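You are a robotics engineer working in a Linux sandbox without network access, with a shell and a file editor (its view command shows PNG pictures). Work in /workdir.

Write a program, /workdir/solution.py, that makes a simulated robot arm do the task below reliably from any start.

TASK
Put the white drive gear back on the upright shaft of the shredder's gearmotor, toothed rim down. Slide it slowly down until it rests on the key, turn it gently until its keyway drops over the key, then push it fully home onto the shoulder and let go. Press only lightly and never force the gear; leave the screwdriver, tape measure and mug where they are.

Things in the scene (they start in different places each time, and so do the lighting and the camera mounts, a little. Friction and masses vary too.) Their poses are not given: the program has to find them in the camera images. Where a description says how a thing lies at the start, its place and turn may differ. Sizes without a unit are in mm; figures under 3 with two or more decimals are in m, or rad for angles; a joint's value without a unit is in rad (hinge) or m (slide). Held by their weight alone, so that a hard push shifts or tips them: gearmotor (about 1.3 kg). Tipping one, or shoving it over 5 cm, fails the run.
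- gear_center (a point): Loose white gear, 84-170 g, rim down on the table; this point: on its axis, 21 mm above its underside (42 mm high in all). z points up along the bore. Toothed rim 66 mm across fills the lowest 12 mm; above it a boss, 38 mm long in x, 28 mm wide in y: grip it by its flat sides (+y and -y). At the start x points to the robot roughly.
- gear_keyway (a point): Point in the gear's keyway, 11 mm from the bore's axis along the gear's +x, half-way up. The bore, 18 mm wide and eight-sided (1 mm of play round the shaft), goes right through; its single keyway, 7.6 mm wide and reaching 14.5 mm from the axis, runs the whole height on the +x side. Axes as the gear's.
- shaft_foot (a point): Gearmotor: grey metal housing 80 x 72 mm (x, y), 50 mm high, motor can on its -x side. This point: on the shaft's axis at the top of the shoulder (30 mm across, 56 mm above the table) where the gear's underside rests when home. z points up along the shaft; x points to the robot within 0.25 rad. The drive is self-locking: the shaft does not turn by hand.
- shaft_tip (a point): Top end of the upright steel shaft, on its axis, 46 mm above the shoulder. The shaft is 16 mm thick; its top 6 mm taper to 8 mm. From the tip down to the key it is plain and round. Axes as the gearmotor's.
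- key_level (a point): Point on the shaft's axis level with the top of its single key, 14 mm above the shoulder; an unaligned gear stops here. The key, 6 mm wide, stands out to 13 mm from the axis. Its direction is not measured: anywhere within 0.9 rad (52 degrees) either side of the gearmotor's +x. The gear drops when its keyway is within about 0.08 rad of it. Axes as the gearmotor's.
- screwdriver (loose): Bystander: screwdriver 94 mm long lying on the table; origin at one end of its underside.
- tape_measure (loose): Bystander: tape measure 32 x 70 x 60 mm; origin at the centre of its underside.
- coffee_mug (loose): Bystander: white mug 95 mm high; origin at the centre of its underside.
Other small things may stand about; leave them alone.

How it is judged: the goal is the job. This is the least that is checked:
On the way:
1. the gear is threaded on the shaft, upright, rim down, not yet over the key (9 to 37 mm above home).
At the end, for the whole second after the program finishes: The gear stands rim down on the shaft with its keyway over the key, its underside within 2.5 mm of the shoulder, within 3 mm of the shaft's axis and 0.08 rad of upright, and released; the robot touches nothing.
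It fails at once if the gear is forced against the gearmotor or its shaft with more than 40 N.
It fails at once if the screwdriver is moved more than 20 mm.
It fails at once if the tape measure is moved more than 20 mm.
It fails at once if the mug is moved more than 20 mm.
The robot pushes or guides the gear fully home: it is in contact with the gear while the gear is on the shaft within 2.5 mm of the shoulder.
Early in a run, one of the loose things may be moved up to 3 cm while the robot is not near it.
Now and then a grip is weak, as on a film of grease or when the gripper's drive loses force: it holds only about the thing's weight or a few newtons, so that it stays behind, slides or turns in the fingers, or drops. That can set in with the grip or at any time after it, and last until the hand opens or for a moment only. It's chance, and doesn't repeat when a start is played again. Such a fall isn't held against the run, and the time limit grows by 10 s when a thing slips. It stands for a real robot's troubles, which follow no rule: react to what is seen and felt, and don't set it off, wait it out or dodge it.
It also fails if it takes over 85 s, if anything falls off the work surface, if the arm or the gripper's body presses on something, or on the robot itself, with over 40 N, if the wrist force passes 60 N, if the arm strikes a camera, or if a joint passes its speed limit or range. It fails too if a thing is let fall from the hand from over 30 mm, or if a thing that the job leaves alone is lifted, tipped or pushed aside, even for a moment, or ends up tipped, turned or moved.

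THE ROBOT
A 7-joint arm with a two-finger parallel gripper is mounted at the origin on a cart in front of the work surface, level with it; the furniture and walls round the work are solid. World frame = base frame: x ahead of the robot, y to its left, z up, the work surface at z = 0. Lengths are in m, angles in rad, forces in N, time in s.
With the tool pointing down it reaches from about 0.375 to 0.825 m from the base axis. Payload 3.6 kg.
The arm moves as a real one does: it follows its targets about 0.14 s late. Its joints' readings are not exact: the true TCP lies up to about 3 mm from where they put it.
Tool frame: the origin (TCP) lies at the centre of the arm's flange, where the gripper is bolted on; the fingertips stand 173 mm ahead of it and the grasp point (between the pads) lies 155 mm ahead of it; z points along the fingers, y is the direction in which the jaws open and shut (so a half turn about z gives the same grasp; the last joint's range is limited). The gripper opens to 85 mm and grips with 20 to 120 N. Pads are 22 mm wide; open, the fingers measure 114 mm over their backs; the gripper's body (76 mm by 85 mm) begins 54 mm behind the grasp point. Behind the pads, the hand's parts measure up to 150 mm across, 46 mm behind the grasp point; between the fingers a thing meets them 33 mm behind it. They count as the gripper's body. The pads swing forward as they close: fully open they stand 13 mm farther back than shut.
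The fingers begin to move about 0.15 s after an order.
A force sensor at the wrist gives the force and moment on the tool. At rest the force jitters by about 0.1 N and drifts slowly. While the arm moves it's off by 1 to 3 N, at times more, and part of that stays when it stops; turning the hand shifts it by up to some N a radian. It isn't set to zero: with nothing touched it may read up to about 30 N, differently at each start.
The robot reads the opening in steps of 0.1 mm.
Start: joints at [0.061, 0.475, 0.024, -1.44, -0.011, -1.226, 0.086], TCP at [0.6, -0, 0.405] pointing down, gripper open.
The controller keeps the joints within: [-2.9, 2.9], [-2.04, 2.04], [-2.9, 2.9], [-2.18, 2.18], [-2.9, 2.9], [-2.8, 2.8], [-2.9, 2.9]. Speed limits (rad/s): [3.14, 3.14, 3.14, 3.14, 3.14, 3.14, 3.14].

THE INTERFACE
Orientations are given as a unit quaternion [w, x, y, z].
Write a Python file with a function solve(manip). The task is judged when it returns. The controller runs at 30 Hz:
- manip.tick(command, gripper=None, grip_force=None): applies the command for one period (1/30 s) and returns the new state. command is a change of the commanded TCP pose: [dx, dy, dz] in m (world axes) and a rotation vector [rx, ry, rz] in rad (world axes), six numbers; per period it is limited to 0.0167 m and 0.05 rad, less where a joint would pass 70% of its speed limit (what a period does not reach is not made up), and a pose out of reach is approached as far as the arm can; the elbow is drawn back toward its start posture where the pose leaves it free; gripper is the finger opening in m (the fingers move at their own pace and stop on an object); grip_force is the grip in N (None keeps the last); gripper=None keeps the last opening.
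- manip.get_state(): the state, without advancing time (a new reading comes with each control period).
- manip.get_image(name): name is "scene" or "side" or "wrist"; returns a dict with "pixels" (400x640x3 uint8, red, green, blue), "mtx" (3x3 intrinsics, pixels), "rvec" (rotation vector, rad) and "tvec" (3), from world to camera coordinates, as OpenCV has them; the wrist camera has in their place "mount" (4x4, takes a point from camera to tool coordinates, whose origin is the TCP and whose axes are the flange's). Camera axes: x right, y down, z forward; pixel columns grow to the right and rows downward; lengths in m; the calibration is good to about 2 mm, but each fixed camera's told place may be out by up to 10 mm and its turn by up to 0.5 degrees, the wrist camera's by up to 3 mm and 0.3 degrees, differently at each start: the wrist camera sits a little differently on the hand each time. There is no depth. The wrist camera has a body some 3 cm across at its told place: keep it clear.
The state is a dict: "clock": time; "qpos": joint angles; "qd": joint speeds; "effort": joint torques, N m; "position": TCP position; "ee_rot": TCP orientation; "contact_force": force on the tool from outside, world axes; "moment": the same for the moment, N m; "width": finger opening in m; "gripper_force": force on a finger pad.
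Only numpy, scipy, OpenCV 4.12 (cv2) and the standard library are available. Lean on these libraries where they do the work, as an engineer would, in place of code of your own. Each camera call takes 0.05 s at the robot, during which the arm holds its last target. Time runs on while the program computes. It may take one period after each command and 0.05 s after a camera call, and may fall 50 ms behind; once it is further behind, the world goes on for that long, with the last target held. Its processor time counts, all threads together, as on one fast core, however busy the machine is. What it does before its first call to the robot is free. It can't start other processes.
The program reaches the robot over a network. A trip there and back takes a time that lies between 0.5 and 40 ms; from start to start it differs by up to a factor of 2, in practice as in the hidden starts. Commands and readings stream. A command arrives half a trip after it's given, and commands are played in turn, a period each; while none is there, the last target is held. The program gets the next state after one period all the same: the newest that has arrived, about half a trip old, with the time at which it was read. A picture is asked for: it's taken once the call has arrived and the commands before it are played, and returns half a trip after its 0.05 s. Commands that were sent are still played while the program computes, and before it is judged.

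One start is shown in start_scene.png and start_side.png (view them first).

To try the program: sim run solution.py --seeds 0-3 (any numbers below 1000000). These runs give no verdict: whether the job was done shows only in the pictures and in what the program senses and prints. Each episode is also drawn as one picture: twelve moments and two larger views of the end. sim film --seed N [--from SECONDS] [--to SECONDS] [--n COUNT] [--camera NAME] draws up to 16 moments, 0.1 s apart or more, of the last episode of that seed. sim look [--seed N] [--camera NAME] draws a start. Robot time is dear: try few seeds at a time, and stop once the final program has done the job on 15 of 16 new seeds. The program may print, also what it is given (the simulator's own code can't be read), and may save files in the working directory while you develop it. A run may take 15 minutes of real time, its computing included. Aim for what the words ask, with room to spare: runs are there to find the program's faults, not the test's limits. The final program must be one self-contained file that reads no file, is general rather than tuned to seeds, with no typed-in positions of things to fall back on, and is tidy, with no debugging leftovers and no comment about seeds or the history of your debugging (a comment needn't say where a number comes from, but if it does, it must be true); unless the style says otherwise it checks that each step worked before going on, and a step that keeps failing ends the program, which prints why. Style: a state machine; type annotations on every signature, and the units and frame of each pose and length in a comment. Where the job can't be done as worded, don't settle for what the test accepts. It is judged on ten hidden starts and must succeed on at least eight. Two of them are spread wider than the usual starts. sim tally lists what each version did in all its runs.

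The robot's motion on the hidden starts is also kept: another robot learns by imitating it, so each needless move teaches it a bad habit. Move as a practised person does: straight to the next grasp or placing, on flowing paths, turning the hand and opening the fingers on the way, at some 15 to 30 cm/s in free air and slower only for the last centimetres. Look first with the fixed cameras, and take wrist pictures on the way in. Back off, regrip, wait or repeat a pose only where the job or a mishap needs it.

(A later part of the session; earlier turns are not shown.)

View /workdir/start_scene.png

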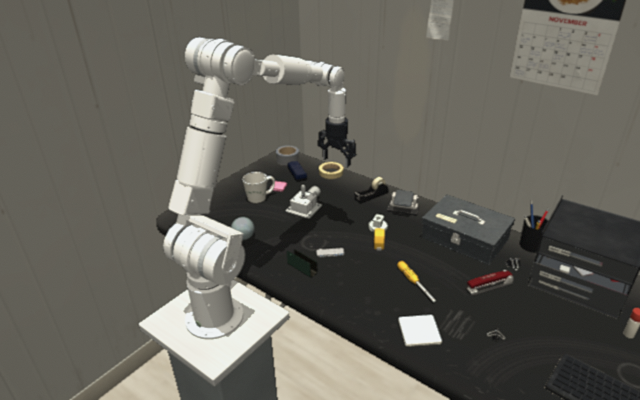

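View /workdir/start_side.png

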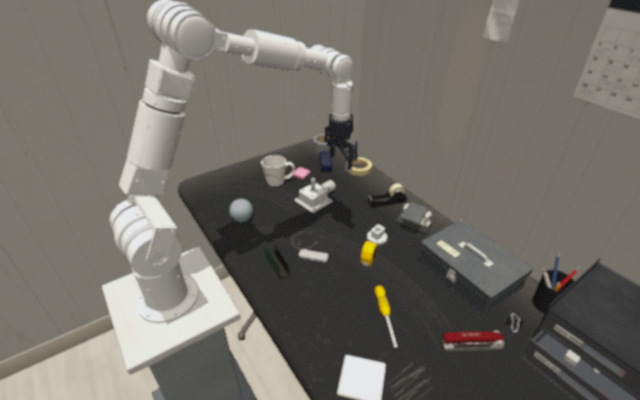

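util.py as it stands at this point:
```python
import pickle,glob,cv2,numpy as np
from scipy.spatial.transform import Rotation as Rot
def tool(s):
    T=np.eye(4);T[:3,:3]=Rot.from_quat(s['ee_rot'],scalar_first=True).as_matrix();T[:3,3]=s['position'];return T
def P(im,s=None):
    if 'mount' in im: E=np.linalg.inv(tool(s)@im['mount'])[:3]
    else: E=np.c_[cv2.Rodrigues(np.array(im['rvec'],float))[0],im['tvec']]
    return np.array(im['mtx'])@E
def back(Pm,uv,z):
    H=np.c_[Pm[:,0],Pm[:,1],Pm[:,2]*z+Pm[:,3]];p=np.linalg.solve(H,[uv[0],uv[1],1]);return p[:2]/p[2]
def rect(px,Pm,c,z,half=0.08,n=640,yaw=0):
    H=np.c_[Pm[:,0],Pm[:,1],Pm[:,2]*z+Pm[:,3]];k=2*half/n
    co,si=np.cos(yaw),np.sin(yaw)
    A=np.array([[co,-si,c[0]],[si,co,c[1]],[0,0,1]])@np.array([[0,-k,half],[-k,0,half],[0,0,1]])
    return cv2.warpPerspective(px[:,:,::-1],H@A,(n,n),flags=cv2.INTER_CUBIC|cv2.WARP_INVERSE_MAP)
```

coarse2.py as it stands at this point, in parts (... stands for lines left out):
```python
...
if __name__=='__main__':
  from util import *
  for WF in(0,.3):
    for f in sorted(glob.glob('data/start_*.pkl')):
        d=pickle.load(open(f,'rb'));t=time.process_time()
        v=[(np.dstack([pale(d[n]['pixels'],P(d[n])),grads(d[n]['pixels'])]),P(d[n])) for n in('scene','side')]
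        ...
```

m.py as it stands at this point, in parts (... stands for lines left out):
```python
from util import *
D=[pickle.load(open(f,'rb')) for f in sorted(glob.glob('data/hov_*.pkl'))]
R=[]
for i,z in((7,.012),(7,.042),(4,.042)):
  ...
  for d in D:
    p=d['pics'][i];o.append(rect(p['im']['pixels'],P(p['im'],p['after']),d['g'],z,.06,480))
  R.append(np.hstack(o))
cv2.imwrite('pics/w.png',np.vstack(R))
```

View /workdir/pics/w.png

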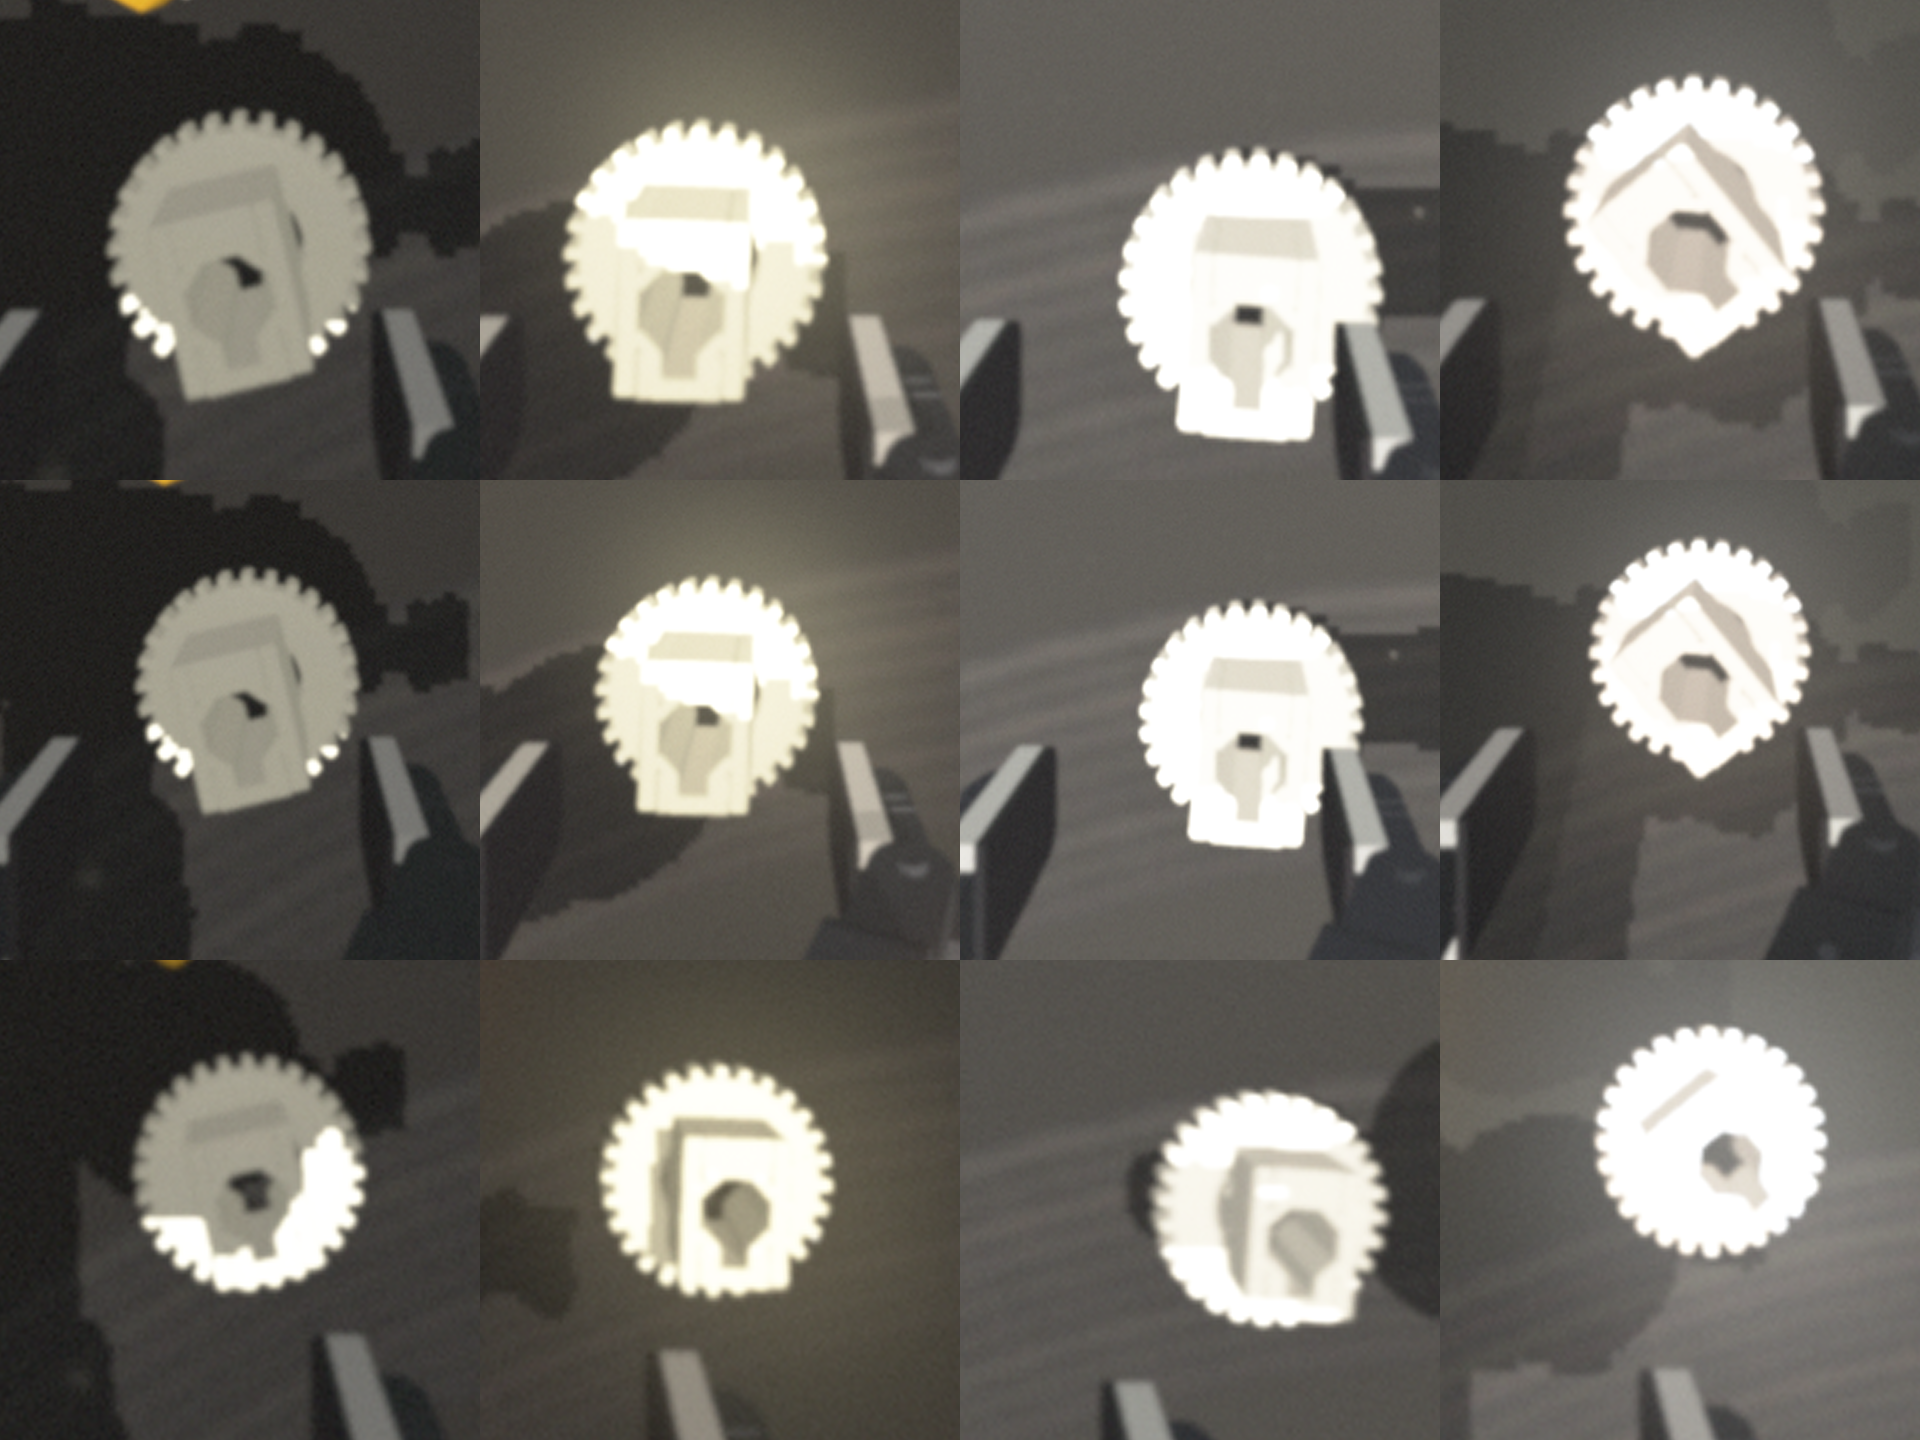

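```bash
cd /workdir; cat > vision.py <<'E'
"""Put the drive gear back on the gearmotor's keyed shaft.

The fixed cameras find both parts, the wrist camera refines them on the way in, and the wrist
force guides the gear down the shaft, round to the key and home.

Units are m, rad, N and s throughout. Frames:
  world  the robot's base frame, z up, the table at z = 0
  gear   origin on the bore's axis at the underside, z up the bore, x toward the keyway
  motor  origin on the shaft's axis at the table, z up, the can toward -x
  tool   origin at the flange, z along the fingers, y along the jaws' travel
A "placement" is [x, y, z (m), yaw, pitch (rad)]: a part's frame in the world or the hand frame.
"""
from __future__ import annotations

from collections.abc import Callable, Sequence
from dataclasses import dataclass, field
from enum import Enum, auto
from typing import Any

import cv2
import numpy as np
from numpy.typing import ArrayLike, NDArray
from scipy import ndimage, optimize
from scipy.spatial.transform import Rotation

Array = NDArray[np.floating]

cv2.setNumThreads(1)

# Gear: lengths in m, gear frame.
RIM_RADIUS = 0.033
PITCH_RADIUS = 0.0315  # half-way up the teeth
RIM_TOP = 0.012
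GEAR_TOP = 0.042
BOSS_HALF = (0.019, 0.014)  # x, y
BORE_RADIUS = 0.009  # to the flats
KEYWAY_REACH = 0.0145
KEYWAY_HALF = 0.0038

# Gearmotor: lengths in m, motor frame.
PLATE_HALF = (0.050, 0.052)  # x, y
PLATE_TOP = 0.005
HOUSING_HALF = (0.040, 0.036)  # x, y
HOUSING_TOP = 0.050
SCREW_AT = (0.029, 0.025)  # +-x, +-y on the housing's top
SCREW_RADIUS = 0.0028
SHAFT_RADIUS = 0.008
SHOULDER_TOP = 0.056
KEY_TOP = 0.070
SHAFT_TIP = 0.102
KEY_SPREAD = 0.9  # rad either side of the motor's +x


# ---------------------------------------------------------------------------------------------
# Geometry
# ---------------------------------------------------------------------------------------------

def wrap(angle: float) -> float:
    """The same angle (rad) within +-pi."""
    return float((angle + np.pi) % (2 * np.pi) - np.pi)


def rotation(yaw: float, pitch: float = 0.0) -> Array:
    """Rotation matrix of a yaw about z after a pitch about y (rad)."""
    cy, sy, cp, sp = np.cos(yaw), np.sin(yaw), np.cos(pitch), np.sin(pitch)
    return np.array([[cy * cp, -sy, cy * sp], [sy * cp, cy, sy * sp], [-sp, 0.0, cp]])


def place(points: Array, placement: ArrayLike) -> Array:
    """Points (m) of a part's frame, in the frame its placement is given in."""
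    return points @ rotation(*placement[3:]).T + placement[:3]


def box(half: Sequence[float], bottom: float, top: float) -> Array:
    """Corners (m) of an upright box round the z axis."""
    return np.array([[x * half[0], y * half[1], z]
                     for x in (-1, 1) for y in (-1, 1) for z in (bottom, top)])


def circle(radius: float, z: float, count: int) -> Array:
    """Points (m) of a level circle round the z axis, anticlockwise."""
    angles = np.linspace(0, 2 * np.pi, count, endpoint=False)
    return np.column_stack([radius * np.cos(angles), radius * np.sin(angles), np.full(count, z)])


def drum(radius: float, bottom: float, top: float) -> Array:
    """Points (m) that span an upright cylinder round the z axis."""
    return np.vstack([circle(radius, bottom, 20), circle(radius, top, 20)])


def grid(reach: float, step: float) -> Array:
    """Level shifts (m) that fill a square of +-reach."""
    ticks = np.arange(-round(reach / step), round(reach / step) + 1) * step
    return np.stack(np.meshgrid(ticks, ticks, [0.0], indexing="ij"), -1).reshape(-1, 3)


# The parts as convex solids, each in its own frame (m).
RIM = drum(RIM_RADIUS - 0.001, 0.0, RIM_TOP)
BOSS = box(BOSS_HALF, RIM_TOP, GEAR_TOP)
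PLATE = box(PLATE_HALF, 0.0, PLATE_TOP)
HOUSING = box(HOUSING_HALF, 0.0, HOUSING_TOP)
SHAFT = drum(SHAFT_RADIUS, HOUSING_TOP, SHAFT_TIP - 0.002)
CAN = drum(0.020, -0.097, -HOUSING_HALF[0])[:, [2, 0, 1]] + [0.0, 0.0, 0.027]
GEAR_SOLIDS = (RIM, BOSS)
MOTOR_SOLIDS = (PLATE, HOUSING, SHAFT, CAN)


# ---------------------------------------------------------------------------------------------
# Pictures
# ---------------------------------------------------------------------------------------------

@dataclass
class View:
    """A picture with its camera's pose in some frame: the world, or the hand."""

    pixels: NDArray[np.uint8]
    intrinsics: Array  # 3x3, px
    to_camera: Array  # 3x4, takes a point (m) of that frame to the camera's

    @property
    def eye(self) -> Array:
        """The camera's place (m)."""
        return -self.to_camera[:, :3].T @ self.to_camera[:, 3]

    def project(self, points: Array) -> Array:
        """Pixel (column, row) of each point (m)."""
        matrix = self.intrinsics @ self.to_camera
        rays = points @ matrix[:, :3].T + matrix[:, 3]
        return rays[..., :2] / rays[..., 2:]

    def scale(self, point: Array) -> float:
        """Pixels to the metre at a point (m)."""
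        return float(self.intrinsics[0, 0] / np.linalg.norm(point - self.eye))

    def outline(self, solid: Array) -> Array:
        """The silhouette (px) of a convex solid (m)."""
        return cv2.convexHull(self.project(solid).astype(np.float32))

    def slope(self, blur: float) -> Array:
        """Gradient of the whiteness (grey levels / px) after a blur (px)."""
        red, green, blue = cv2.split(self.pixels)
        white = cv2.min(cv2.min(red, green), blue).astype(np.float32)
        return gradient(white, blur)


def gradient(image: Array, blur: float) -> Array:
    """An image's change per px along its columns and rows, after a blur (px)."""
    smooth = cv2.GaussianBlur(image, (0, 0), blur)
    return cv2.merge([cv2.Sobel(smooth, -1, 1, 0, scale=1 / 8),
                      cv2.Sobel(smooth, -1, 0, 1, scale=1 / 8)])


def sample(image: Array, pixels: Array) -> Array:
    """The image at a 2-d array of pixel places; zero outside it."""
    return cv2.remap(image, pixels.astype(np.float32), None, cv2.INTER_LINEAR)


def soften(slope: Array, contrast: float) -> Array:
    """Gradients scaled toward unit length once they pass the given contrast."""
    return slope / np.sqrt(slope[..., :1] ** 2 + slope[..., 1:] ** 2 + contrast ** 2)


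# ---------------------------------------------------------------------------------------------
# Rough places, from the fixed cameras
# ---------------------------------------------------------------------------------------------

class Survey:
    """Finds pale parts on the dark table by matching their silhouettes in the fixed views."""

    STEP = 0.004  # m between the places tried
    PATCH = grid(0.048, STEP).reshape(25, 25, 3)  # m, world shifts round a candidate
    TABLE = np.stack(np.meshgrid(np.arange(0.34, 0.86, 0.008), np.arange(-0.48, 0.48, 0.008),
                                 [0.0], indexing="ij"), -1)[:, :, 0]  # m, world: within reach
    BORDER = 80  # px of padding round each picture

    def __init__(self, views: Sequence[View]) -> None:
        self.views = views
        self.features = [self._features(view) for view in views]

    def _features(self, view: View) -> Array:
        """Per pixel: how pale it is (0 to 1), and the direction of its edge."""
        low, high = (pick.reduce(cv2.split(view.pixels)).astype(np.float32)
                     for pick in (np.minimum, np.maximum))
        table = np.median(sample(low, view.project(self.TABLE)))
        colourless = np.clip(3.5 - 10 * (high - low) / (high + 1), 0, 1)
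        pale = np.clip((low - table - 20) / 35, 0, 1) * colourless
        features = np.dstack([pale, soften(gradient(np.log(low + 25), 0.8), 0.05)])
        return cv2.copyMakeBorder(features, *[self.BORDER] * 4, cv2.BORDER_CONSTANT)

    def _candidates(self, height: float) -> Array:
        """Places (m, world) above which every view shows something pale at a height (m)."""
        pale = np.min([sample(features, view.project(self.TABLE + [0, 0, height]) + self.BORDER)
                       for view, features in zip(self.views, self.features)], axis=0)[..., 0]
        pale = ndimage.gaussian_filter(pale, 2.5)
        return self.TABLE[(pale == ndimage.maximum_filter(pale, 7)) & (pale > 0.2)]

    def _match(self, index: int, solids: Sequence[Array], placement: Array) -> Array:
        """How well one view shows the silhouette (up to 1) at each shift of the patch."""
        view, centre = self.views[index], view_origin(self.views[index], placement)
        hulls = [view.outline(place(solid, placement))[:, 0] - centre for solid in solids]
        corner = np.floor(np.vstack(hulls).min(0)).astype(int) - 5
        size = np.ceil(np.vstack(hulls).max(0)).astype(int) + 6 - corner
        inside = np.zeros(size[::-1], np.float32)
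        for hull in hulls:
            cv2.fillConvexPoly(inside, np.round((hull - corner) * 16).astype(np.int32), 1, shift=4)
        ring = cv2.dilate(inside, np.ones((7, 7), np.uint8)) - inside
        edge = gradient(inside, 0.8)
        kernel = np.dstack([0.3 * (inside / inside.sum() - ring / ring.sum()),
                            0.7 * edge / np.linalg.norm(edge, axis=2).sum()])
        spots = view.project(self.PATCH + placement[:3]) + corner + self.BORDER
        first = np.maximum(np.floor(spots.min((0, 1))).astype(int), 0)
        last = np.ceil(spots.max((0, 1))).astype(int) + size + 1
        window = self.features[index][first[1]:last[1], first[0]:last[0]]
        if np.any(np.array(window.shape[:2]) < size[::-1]):
            return np.zeros(self.PATCH.shape[:2], np.float32)
        return sample(cv2.matchTemplate(window, kernel, cv2.TM_CCORR), spots - first)

    def find(self, solids: Sequence[Array], height: float,
             yaws: Sequence[float]) -> tuple[Array, float]:
        """The best world placement of a part standing on the table, and its score (up to 1)."""
        best, best_score = np.zeros(5), 0.0
        for candidate in self._candidates(height):
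            for yaw in yaws:
                placement = np.array([*candidate, yaw, 0.0])
                maps = [self._match(i, solids, placement) for i in range(len(self.views))]
                # The cameras' told poses are a little out, so their peaks need only be close.
                near = [ndimage.maximum_filter(scores, 9) for scores in maps]
                total = 0.8 * np.mean(near, axis=0) + 0.2 * np.mean(maps, axis=0)
                if total.max() > best_score:
                    placement[:3] += self.PATCH.reshape(-1, 3)[total.argmax()]
                    best, best_score = placement, float(total.max())
        return best, best_score


def view_origin(view, placement): return view.project(placement[:3])


# ---------------------------------------------------------------------------------------------
# Exact places, from the wrist camera
# ---------------------------------------------------------------------------------------------

@dataclass
class Edges:
    """Points on a part's edges (m, its frame), each with its direction from bright to dark."""

    points: Array
    darkward: Array

    def __add__(self, other: Edges) -> Edges:
        return Edges(np.vstack([self.points, other.points]),
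                     np.vstack([self.darkward, other.darkward]))

    def __neg__(self) -> Edges:
        return Edges(self.points, -self.darkward)

    def __getitem__(self, keep: NDArray[np.bool_]) -> Edges:
        return Edges(self.points[keep], self.darkward[keep])

    def seen(self, view: View, placement: Array) -> tuple[Array, Array]:
        """The points' pixels, and the unit vectors there that point to the bright side."""
        along = np.cross(self.darkward, [0.0, 0.0, 0.001])
        pixels, ahead = view.project(place(np.stack([self.points, self.points + along]), placement))
        normals = (ahead - pixels)[:, ::-1] * [-1, 1]
        return pixels, normals / np.linalg.norm(normals, axis=1, keepdims=True)

    def facing(self, view: View, placement: Array) -> NDArray[np.bool_]:
        """Which points have the camera on their dark side."""
        eye = (view.eye - placement[:3]) @ rotation(*placement[3:])
        return np.sum((eye - self.points) * self.darkward, axis=1) > 0

    def clear_of(self, view: View, placement: Array, outlines: Sequence[Array]) -> Edges:
        """The points that lie outside the given silhouettes (px)."""
        pixels = view.project(place(self.points, placement)).tolist()
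        return self[np.array([all(cv2.pointPolygonTest(outline, pixel, True) < -2
                                  for outline in outlines) for pixel in pixels], bool)]


def polygon_edges(corners: ArrayLike, z: float, spacing: float) -> Edges:
    """The sides of a bright, level, anticlockwise polygon (m)."""
    corners = np.column_stack([corners, np.full(len(corners), z)])
    points, darkward = [], []
    for start, side in zip(corners, np.roll(corners, -1, axis=0) - corners):
        length = np.linalg.norm(side)
        count = max(1, round(length / spacing))
        points += [start + side * (i + 1) / (count + 1) for i in range(count)]
        darkward += [np.cross(side / length, [0, 0, 1])] * count
    return Edges(np.array(points), np.array(darkward))


def rectangle_edges(half: Sequence[float], z: float, spacing: float) -> Edges:
    """The sides of a bright, level rectangle (m) round the z axis."""
    return polygon_edges(np.array([[1, 1], [-1, 1], [-1, -1], [1, -1]]) * half, z, spacing)


def disc_edges(radius: float, centre: Sequence[float], count: int) -> Edges:
    """The border of a bright, level disc (m)."""
    return Edges(circle(radius, 0.0, count) + centre, circle(1.0, 0.0, count))


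def bore_edges() -> Edges:
    """The mouth of the eight-sided bore with its keyway."""
    octagon = place(circle(BORE_RADIUS / np.cos(np.pi / 8), 0.0, 8), [0, 0, 0, np.pi / 8])[:, :2]
    keyway = [[KEYWAY_REACH, -KEYWAY_HALF], [KEYWAY_REACH, KEYWAY_HALF]]
    return -polygon_edges(np.vstack([octagon, keyway]), GEAR_TOP, 0.0025)


TEETH = disc_edges(PITCH_RADIUS, (0.0, 0.0, RIM_TOP), 60)
BORE = bore_edges()
BOSS_TOP = rectangle_edges(BOSS_HALF, GEAR_TOP, 0.003)
BOSS_FOOT = rectangle_edges(BOSS_HALF, RIM_TOP, 0.003)
PLATE_RIM = rectangle_edges(PLATE_HALF, PLATE_TOP, 0.008)
HOUSING_RIM = rectangle_edges(HOUSING_HALF, HOUSING_TOP, 0.007)
SCREWS = [-disc_edges(SCREW_RADIUS, (x, y, HOUSING_TOP), 10) for x, y, _ in box(SCREW_AT, 0, 0)[::2]]


def agreement(view: View, field_: Array, edges: Edges, placement: Array, shifts: Array) -> Array:
    """How well softened gradients agree with the edges (up to 1) at each shift (m)."""
    if len(edges.points) == 0:
        return np.zeros(len(shifts))
    matrix = view.intrinsics @ view.to_camera
    rays = (place(edges.points, placement) @ matrix[:, :3].T + matrix[:, 3]).T.astype(np.float32)
    moves = (matrix[:, :3] @ shifts.T).astype(np.float32)
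    column, row, depth = rays[:, None, :] + moves[:, :, None]
    found = cv2.remap(field_, column / depth, row / depth, cv2.INTER_LINEAR)
    normals = edges.seen(view, placement)[1].astype(np.float32)
    return found.reshape(len(shifts), -1) @ normals.ravel() / len(normals)


def search(score: Callable[[Array, Array], Array], guess: Array, shifts: Array,
           turns: ArrayLike) -> Array:
    """The best-scoring placement among the shifts (m) and turns (rad) of a guess."""
    turned = [guess + [0, 0, 0, turn, 0] for turn in turns]
    scores = np.array([score(placement, shifts) for placement in turned])
    turn, shift = np.unravel_index(scores.argmax(), scores.shape)
    return turned[turn] + [*shifts[shift], 0, 0]


def refine(view: View, groups: Sequence[tuple[Edges, Array]], guess: Array, doubt: Array) -> Array:
    """Snap groups of edges to their gradient images; doubt is the guess's error (m, rad)."""
    placement = guess
    points = np.vstack([edges.points for edges, _ in groups])
    for reach in (4.0, 2.5):  # px searched either side of each point
        steps = np.linspace(-2 * reach, 2 * reach, 33)
        targets, normals, weights = [], [], []
        for edges, slope in groups:
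            if len(edges.points) == 0:
                continue
            pixels, normal = edges.seen(view, placement)
            across = sample(slope, pixels[:, None] + steps[:, None] * normal[:, None])
            rise = np.maximum(np.einsum("psk,pk->ps", across, normal), 0)
            peak = steps[np.argmax(rise * np.exp(-0.5 * (steps / reach) ** 2), axis=1)]
            lobe = (rise * (np.abs(steps - peak[:, None]) <= 2.0)) ** 2 + 1e-9
            targets.append(pixels + normal * (lobe @ steps / lobe.sum(1))[:, None])
            normals.append(normal)
            weights.append(lobe.max(1) / (lobe.max(1) + 2.0 ** 2))
        target, normal, weight = np.vstack(targets), np.vstack(normals), np.concatenate(weights)

        def misfit(change: Array) -> Array:
            error = view.project(place(points, guess + change * doubt)) - target
            return np.sum(error * normal, axis=1)

        def cost(change: Array) -> Array:
            error = misfit(change) / 0.7  # px
            return np.append(np.sign(error) * np.sqrt(weight * np.log1p(error ** 2)), change)

        start = np.divide(placement - guess, doubt, out=np.zeros(5), where=doubt > 0)
        placement = guess + doubt * optimize.leastsq(cost, start, ftol=1e-4, epsfcn=1e-6)[0]
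    return placement


def gear_teeth(view: View, placement: Array) -> Edges:
    """The rim's silhouette: its lower border where the camera sees the teeth's flanks."""
    points = TEETH.points - np.outer(TEETH.facing(view, placement), [0, 0, RIM_TOP / 2])
    boss = view.outline(place(BOSS, placement))
    return Edges(points, TEETH.darkward).clear_of(view, placement, [boss])


def gear_boss(view: View, placement: Array) -> Edges:
    """The visible edges of the boss and the bore. Level faces are brighter than walls."""
    return BORE + BOSS_TOP + -BOSS_FOOT[BOSS_FOOT.facing(view, placement)]


def locate_gear(view: View, guess: Array, reach: float, turn: float) -> tuple[Array, float]:
    """World placement and score of the upright gear, within reach (m) and turn (rad) of a guess."""
    fine, coarse = view.slope(0.9), view.slope(0.002 * view.scale(guess[:3]))
    faint, strong = soften(fine, 2.0), soften(coarse, 8.0)
    teeth = gear_teeth(view, guess)
    found = search(lambda at, shifts: agreement(view, strong, teeth, at, shifts),
                   guess, grid(reach, 0.002), [0.0])
    found = search(lambda at, shifts: agreement(view, faint, gear_boss(view, at), at, shifts),
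                   found, grid(0.002, 0.001), np.arange(-turn, turn + 0.01, 0.1))
    teeth, boss = gear_teeth(view, found), gear_boss(view, found)
    found = refine(view, [(teeth, coarse), (boss, fine)], found,
                   np.array([0.005, 0.005, 0.0, 0.2, 0.0]))
    still = np.zeros((1, 3))
    return found, (float(agreement(view, strong, teeth, found, still)[0]), float(agreement(view, faint, boss, found, still)[0]))


def motor_edges(view: View, placement: Array, covers: Sequence[Array]) -> tuple[Edges, Edges]:
    """The motor's visible outlines and screw heads; covers are silhouettes (px) before it."""
    housing, shaft, can = (view.outline(place(solid, placement)) for solid in (HOUSING, SHAFT, CAN))
    plate = PLATE_RIM.clear_of(view, placement, [housing, can, *covers])
    top = HOUSING_RIM.clear_of(view, placement, [shaft, *covers])
    return plate + top, sum(SCREWS[1:], SCREWS[0]).clear_of(view, placement, [shaft, *covers])


def locate_motor(view: View, guess: Array, reach: float, turn: float,
                 covers: Sequence[Array] = ()) -> tuple[Array, float]:
    """World placement and score of the motor, within reach (m) and turn (rad) of a guess."""
    fine = view.slope(0.9)
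    broad = soften(view.slope(1.5), 5.0)
    lines, screws = motor_edges(view, guess, covers)
    edges = lines + screws
    found = search(lambda at, shifts: agreement(view, broad, edges, at, shifts),
                   guess, grid(reach, 0.002), np.arange(-turn, turn + 0.01, 0.06))
    lines, screws = motor_edges(view, found, covers)
    found = refine(view, [(lines + screws, fine)], found, np.array([0.005, 0.005, 0.003, 0.1, 0.0]))
    sharp, still = soften(fine, 5.0), np.zeros((1, 3))
    return found, (float(agreement(view, sharp, lines, found, still)[0]),float(agreement(view, sharp, screws, found, still)[0]))
E
cat > t1.py <<'E'
from util import *
import vision as V,time
np.set_printoptions(precision=4,suppress=True,linewidth=170)
def view(im,s=None):
    E=np.linalg.inv(tool(s)@im['mount'])[:3] if 'mount' in im else np.c_[cv2.Rodrigues(np.array(im['rvec'],float))[0],im['tvec']]
    return V.View(im['pixels'],np.array(im['mtx']),E)
def draw(v,e,p,half=70):
    px=e.seen(v,p)[0];c=v.project(p[:3]+[0,0,.02]);k=160/half
    M=np.array([[k,0,160-k*c[0]],[0,k,160-k*c[1]]]);im=cv2.warpAffine(v.pixels[:,:,::-1].copy(),M,(320,320),flags=cv2.INTER_CUBIC)
    for q in px:cv2.circle(im,tuple(np.round((M@[*q,1])*16).astype(int)),16,(0,0,255),-1,shift=4)
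    return im
def sheet(o,f,n=6):
    o=o+[o[0]*0]*(-len(o)%n);cv2.imwrite(f,np.vstack([np.hstack(o[i:i+n]) for i in range(0,len(o),n)]))
if __name__=='__main__':
  for f in sorted(glob.glob('data/start_*.pkl')):
    d=pickle.load(open(f,'rb'));t=time.process_time()
    S=V.Survey([view(d['scene']),view(d['side'])]);g=S.find(V.GEAR_SOLIDS,.015,[np.pi]);m=S.find(V.MOTOR_SOLIDS,.03,np.pi+np.array([-.18,0,.18]))
    print(g,m,len(S._candidates(.03)),time.process_time()-t)
  o=[];o2=[]
  for f in sorted(glob.glob('data/hov_*.pkl')):
    d=pickle.load(open(f,'rb'))
    for i in range(2,14):
      p=d['pics'][i]
      for w in('before','after'):
        v=view(p['im'],p[w]);t=time.process_time()
        if i<8: r,s=V.locate_gear(v,np.array([*d['g'],0,np.pi,0]),.05,1.5)
        else: r,s=V.locate_motor(v,np.array([*d['m'],0,np.pi,0]),.024,.36)
        print(i,p['tag'],r,np.round(s,2),round(time.process_time()-t,3),end=' | ')
      print()
      if i<8:o.append(draw(v,V.gear_teeth(v,r)+V.gear_boss(v,r),r,55))
      else:a,b=V.motor_edges(v,r,[]);o2.append(draw(v,a+b,r,90))
    print(d['log'][-65][1]['contact_force'],d['log'][-1][1]['contact_force'],d['log'][-65][1]['moment'],d['log'][-1][1]['moment'],d['pics'][3]['after']['clock']-d['pics'][3]['before']['clock'])
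  sheet(o,'pics/w.png');sheet(o2,'pics/s.png')
E
python3 t1.py
```

View /workdir/pics/w.png

View /workdir/pics/s.png

```text
(array([ 0.588 , -0.192 ,  0.    ,  3.1416,  0.    ]), 0.883939802646637) (array([0.452 , 0.14  , 0.    , 3.3216, 0.    ]), 0.8202590346336365) 8 0.14046564900000003
(array([ 0.456 , -0.12  ,  0.    ,  3.1416,  0.    ]), 0.9009418487548828) (array([0.632 , 0.088 , 0.    , 2.9616, 0.    ]), 0.8661484718322754) 9 0.14789282300000006
(array([ 0.576 , -0.084 ,  0.    ,  3.1416,  0.    ]), 0.8831573724746704) (array([0.54  , 0.124 , 0.    , 3.1416, 0.    ]), 0.8702674508094788) 10 0.14675960199999993
(array([ 0.596 , -0.24  ,  0.    ,  3.1416,  0.    ]), 0.8966108560562134) (array([0.64  , 0.148 , 0.    , 2.9616, 0.    ]), 0.8872776627540588) 10 0.14153997900000004
(array([ 0.596 , -0.224 ,  0.    ,  3.1416,  0.    ]), 0.8882817625999451) (array([0.604 , 0.044 , 0.    , 3.1416, 0.    ]), 0.8342502117156982) 10 0.1466437920000001
(array([ 0.62  , -0.176 ,  0.    ,  3.1416,  0.    ]), 0.8774557709693909) (array([0.616 , 0.216 , 0.    , 2.9616, 0.    ]), 0.8274093270301819) 10 0.13638422399999994
(array([ 0.632 , -0.08  ,  0.    ,  3.1416,  0.    ]), 0.9034688472747803) (array([0.484 , 0.192 , 0.    , 3.1416, 0.    ]), 0.8099899888038635) 11 0.16188187499999995
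(array([ 0.564 , -0.24  ,  0.    ,  3.1416,  0.    ]), 0.8595210313796997) (array([0.616 , 0.192 , 0.    , 2.9616, 0.    ]), 0.8314531445503235) 10 0.1490680150000001
2 start [ 0.5745 -0.0832  0.      3.365   0.    ] [0.96 0.84] 0.013 | 2 start [ 0.5746 -0.0832  0.      3.3654  0.    ] [0.96 0.84] 0.012 | 
3 move [ 0.5744 -0.0832  0.      3.3652  0.    ] [0.93 0.64] 0.014 | 3 move [ 0.574  -0.0877  0.      3.3205  0.    ] [0.94 0.67] 0.012 | 
4 move [ 0.5738 -0.082   0.      3.4003  0.    ] [0.89 0.49] 0.013 | 4 move [ 0.574  -0.0868  0.      3.3924  0.    ] [0.9  0.52] 0.012 | 
5 move [ 0.5737 -0.0831  0.      3.3612  0.    ] [0.86 0.47] 0.013 | 5 move [ 0.5738 -0.0855  0.      3.3447  0.    ] [0.87 0.49] 0.013 | 
6 still [ 0.5737 -0.0835  0.      3.3617  0.    ] [0.85 0.56] 0.013 | 6 still [ 0.5737 -0.0835  0.      3.3618  0.    ] [0.85 0.56] 0.012 | 
7 still [ 0.5738 -0.0836  0.      3.3785  0.    ] [0.81 0.66] 0.013 | 7 still [ 0.5737 -0.0837  0.      3.3789  0.    ] [0.81 0.66] 0.013 | 
8 still [ 0.5401  0.125  -0.0012  3.1873  0.    ] [0.95 0.48] 0.021 | 8 still [ 0.5402  0.125  -0.001   3.1873  0.    ] [0.95 0.47] 0.039 | 
9 move [0.5417 0.1229 0.0012 3.1883 0.    ] [0.87 0.94] 0.015 | 9 move [ 0.5343  0.1353 -0.0017  3.2226  0.    ] [0.89 0.81] 0.019 | 
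10 move [ 0.5411  0.1242 -0.0024  3.1893  0.    ] [0.86 0.73] 0.014 | 10 move [ 0.537   0.1309 -0.002   3.2139  0.    ] [0.86 0.73] 0.014 | 
11 move [ 0.541   0.1237 -0.0026  3.1885  0.    ] [0.86 0.85] 0.015 | 11 move [ 0.5375  0.1335 -0.0021  3.2163  0.    ] [0.86 0.85] 0.015 | 
12 move [ 0.5412  0.1241 -0.0008  3.1883  0.    ] [0.75 0.9 ] 0.015 | 12 move [ 0.5397  0.1296 -0.0007  3.205   0.    ] [0.75 0.89] 0.014 | 
13 still [ 0.5411  0.1248 -0.0002  3.1883  0.    ] [0.68 0.94] 0.015 | 13 still [ 0.5414  0.1249 -0.      3.1879  0.    ] [0.68 0.93] 0.014 | 
[ 5.2168 -0.343   0.3992] [ 4.9854 -0.1778  0.2718] [ 0.0001 -0.0686  0.0068] [ 0.0092 -0.0717 -0.0114] 0.05830000000000002
2 start [ 0.5847 -0.1882  0.      3.1211  0.    ] [0.95 0.97] 0.012 | 2 start [ 0.5847 -0.1882  0.      3.1211  0.    ] [0.95 0.97] 0.012 | 
3 move [ 0.5833 -0.1849  0.      3.1436  0.    ] [0.9  0.83] 0.013 | 3 move [ 0.5846 -0.1976  0.      3.1456  0.    ] [0.94 0.87] 0.013 | 
4 move [ 0.5834 -0.1853  0.      3.1202  0.    ] [0.93 0.85] 0.013 | 4 move [ 0.584  -0.2     0.      3.1002  0.    ] [0.94 0.83] 0.012 | 
5 move [ 0.5836 -0.1875  0.      3.1104  0.    ] [0.9  0.74] 0.014 | 5 move [ 0.5833 -0.195   0.      3.1012  0.    ] [0.91 0.73] 0.013 | 
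6 still [ 0.5838 -0.1892  0.      3.1123  0.    ] [0.9  0.82] 0.013 | 6 still [ 0.5836 -0.19    0.      3.1111  0.    ] [0.9  0.82] 0.013 | 
7 still [ 0.5837 -0.1896  0.      3.1091  0.    ] [0.88 0.8 ] 0.014 | 7 still [ 0.5836 -0.1895  0.      3.1097  0.    ] [0.88 0.8 ] 0.014 | 
8 still [ 0.4663  0.1417 -0.0002  3.3729  0.    ] [0.22 0.  ] 0.021 | 8 still [0.4672 0.1416 0.0001 3.372  0.    ] [0.21 0.  ] 0.021 | 
9 move [0.4557 0.1323 0.0037 3.3575 0.    ] [0.74 0.62] 0.026 | 9 move [0.4383 0.1507 0.0044 3.3968 0.    ] [0.74 0.62] 0.024 | 
10 move [0.4531 0.1375 0.0023 3.3692 0.    ] [0.86 0.79] 0.014 | 10 move [0.4381 0.1515 0.0024 3.3944 0.    ] [0.88 0.78] 0.015 | 
11 move [ 0.4504  0.14   -0.0038  3.3692  0.    ] [0.95 0.77] 0.016 | 11 move [ 0.439   0.1511 -0.0035  3.3913  0.    ] [0.95 0.77] 0.015 | 
12 move [0.4514 0.1386 0.0003 3.3689 0.    ] [0.78 0.95] 0.015 | 12 move [0.4449 0.1518 0.0004 3.3936 0.    ] [0.78 0.95] 0.014 | 
13 still [ 0.449   0.1412 -0.0026  3.373   0.    ] [0.77 0.94] 0.015 | 13 still [ 0.4494  0.1412 -0.0022  3.3727  0.    ] [0.77 0.94] 0.015 | 
[  1.6569 -11.0411  -5.1722] [ 2.8965 -9.3791 -5.2511] [-0.0272  0.0754 -0.1653] [-0.0718  0.075  -0.17  ] 0.06669999999999998
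2 start [ 0.5892 -0.2516  0.      3.0789  0.    ] [0.9  0.98] 0.013 | 2 start [ 0.5892 -0.2516  0.      3.0794  0.    ] [0.9  0.98] 0.013 | 
3 move [ 0.5881 -0.2493  0.      3.08    0.    ] [0.91 0.98] 0.013 | 3 move [ 0.5901 -0.2634  0.      3.0866  0.    ] [0.91 0.97] 0.014 | 
4 move [ 0.588  -0.2491  0.      3.0746  0.    ] [0.92 0.9 ] 0.014 | 4 move [ 0.5888 -0.2659  0.      3.0554  0.    ] [0.94 0.89] 0.013 | 
5 move [ 0.5884 -0.2517  0.      3.072   0.    ] [0.9  0.61] 0.014 | 5 move [ 0.5881 -0.261   0.      3.0547  0.    ] [0.92 0.62] 0.013 | 
6 still [ 0.5886 -0.2529  0.      3.1118  0.    ] [0.92 0.62] 0.016 | 6 still [ 0.5883 -0.2542  0.      3.0843  0.    ] [0.91 0.59] 0.014 | 
7 still [ 0.5879 -0.253   0.      3.0775  0.    ] [0.82 0.64] 0.014 | 7 still [ 0.588  -0.2527  0.      3.077   0.    ] [0.82 0.64] 0.014 | 
8 still [0.608  0.12   0.     2.7816 0.    ] [0. 0.] 0.024 | 8 still [0.608  0.12   0.     2.7816 0.    ] [0. 0.] 0.023 | 
9 move [ 0.6397  0.1467 -0.0011  2.9385  0.    ] [0.58 0.04] 0.019 | 9 move [0.64   0.1164 0.0044 3.0018 0.    ] [0.34 0.54] 0.021 | 
10 move [ 0.6392  0.1514 -0.001   2.9412  0.    ] [0.9  0.95] 0.015 | 10 move [ 0.6347  0.1673 -0.002   2.9669  0.    ] [0.87 0.96] 0.014 | 
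11 move [ 0.6386  0.153  -0.0065  2.942   0.    ] [0.98 0.89] 0.017 | 11 move [ 0.637   0.1688 -0.0049  2.9651  0.    ] [0.98 0.89] 0.017 | 
12 move [ 0.6391  0.152  -0.0031  2.9402  0.    ] [0.84 0.97] 0.015 | 12 move [ 0.6394  0.1648 -0.0033  2.9593  0.    ] [0.84 0.97] 0.015 | 
13 still [ 0.6395  0.1542 -0.0034  2.9414  0.    ] [0.88 0.96] 0.016 | 13 still [ 0.6394  0.1543 -0.0034  2.9413  0.    ] [0.88 0.96] 0.015 | 
[ -0.2575  -4.0105 -16.6116] [ -0.2032  -3.8921 -17.0374] [ 0.2906 -0.0284  0.0063] [ 0.2657  0.1159 -0.0285] 0.06669999999999998
2 start [ 0.6287 -0.1769  0.      3.823   0.    ] [0.95 0.93] 0.014 | 2 start [ 0.6288 -0.1769  0.      3.8233  0.    ] [0.95 0.93] 0.012 | 
3 move [ 0.6279 -0.1762  0.      3.8389  0.    ] [0.95 0.88] 0.012 | 3 move [ 0.6306 -0.1872  0.      3.8226  0.    ] [0.95 0.86] 0.013 | 
4 move [ 0.629  -0.1769  0.      3.8031  0.    ] [0.91 0.57] 0.013 | 4 move [ 0.6289 -0.189   0.      3.8357  0.    ] [0.93 0.58] 0.012 | 
5 move [ 0.6272 -0.1786  0.      3.8206  0.    ] [0.92 0.78] 0.013 | 5 move [ 0.6284 -0.1842  0.      3.8249  0.    ] [0.93 0.76] 0.013 | 
6 still [ 0.6273 -0.1795  0.      3.8185  0.    ] [0.92 0.79] 0.014 | 6 still [ 0.6273 -0.1798  0.      3.8185  0.    ] [0.92 0.79] 0.013 | 
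7 still [ 0.6278 -0.1794  0.      3.8229  0.    ] [0.9 0.8] 0.013 | 7 still [ 0.6277 -0.1795  0.      3.8222  0.    ] [0.9 0.8] 0.012 | 
8 still [0.5918 0.184  0.     3.4976 0.    ] [0.01 0.  ] 0.022 | 8 still [0.5919 0.1842 0.0001 3.4978 0.    ] [0.01 0.  ] 0.022 | 
9 move [ 0.6229  0.2126 -0.004   2.936   0.    ] [0.62 0.23] 0.019 | 9 move [ 0.6133  0.2353 -0.0035  2.9714  0.    ] [0.64 0.22] 0.016 | 
10 move [ 0.6229  0.2141 -0.0026  2.9391  0.    ] [0.95 0.86] 0.014 | 10 move [ 0.6169  0.2301 -0.0019  2.9643  0.    ] [0.91 0.91] 0.015 | 
11 move [ 0.6228  0.2162 -0.0076  2.9405  0.    ] [0.99 0.84] 0.022 | 11 move [ 0.619   0.2314 -0.0058  2.9643  0.    ] [0.99 0.84] 0.015 | 
12 move [ 0.623   0.2157 -0.0059  2.9375  0.    ] [0.74 0.95] 0.016 | 12 move [ 0.6217  0.2287 -0.0061  2.9568  0.    ] [0.74 0.95] 0.016 | 
13 still [ 0.6233  0.2171 -0.0045  2.9403  0.    ] [0.75 0.97] 0.016 | 13 still [ 0.6233  0.2171 -0.0045  2.9402  0.    ] [0.75 0.97] 0.016 | 
[-13.5488  -0.9914  -4.4488] [-12.5915  -2.0242  -4.0712] [ 0.0018  0.3735 -0.0771] [-0.0136  0.3588 -0.1258] 0.06669999999999998
```

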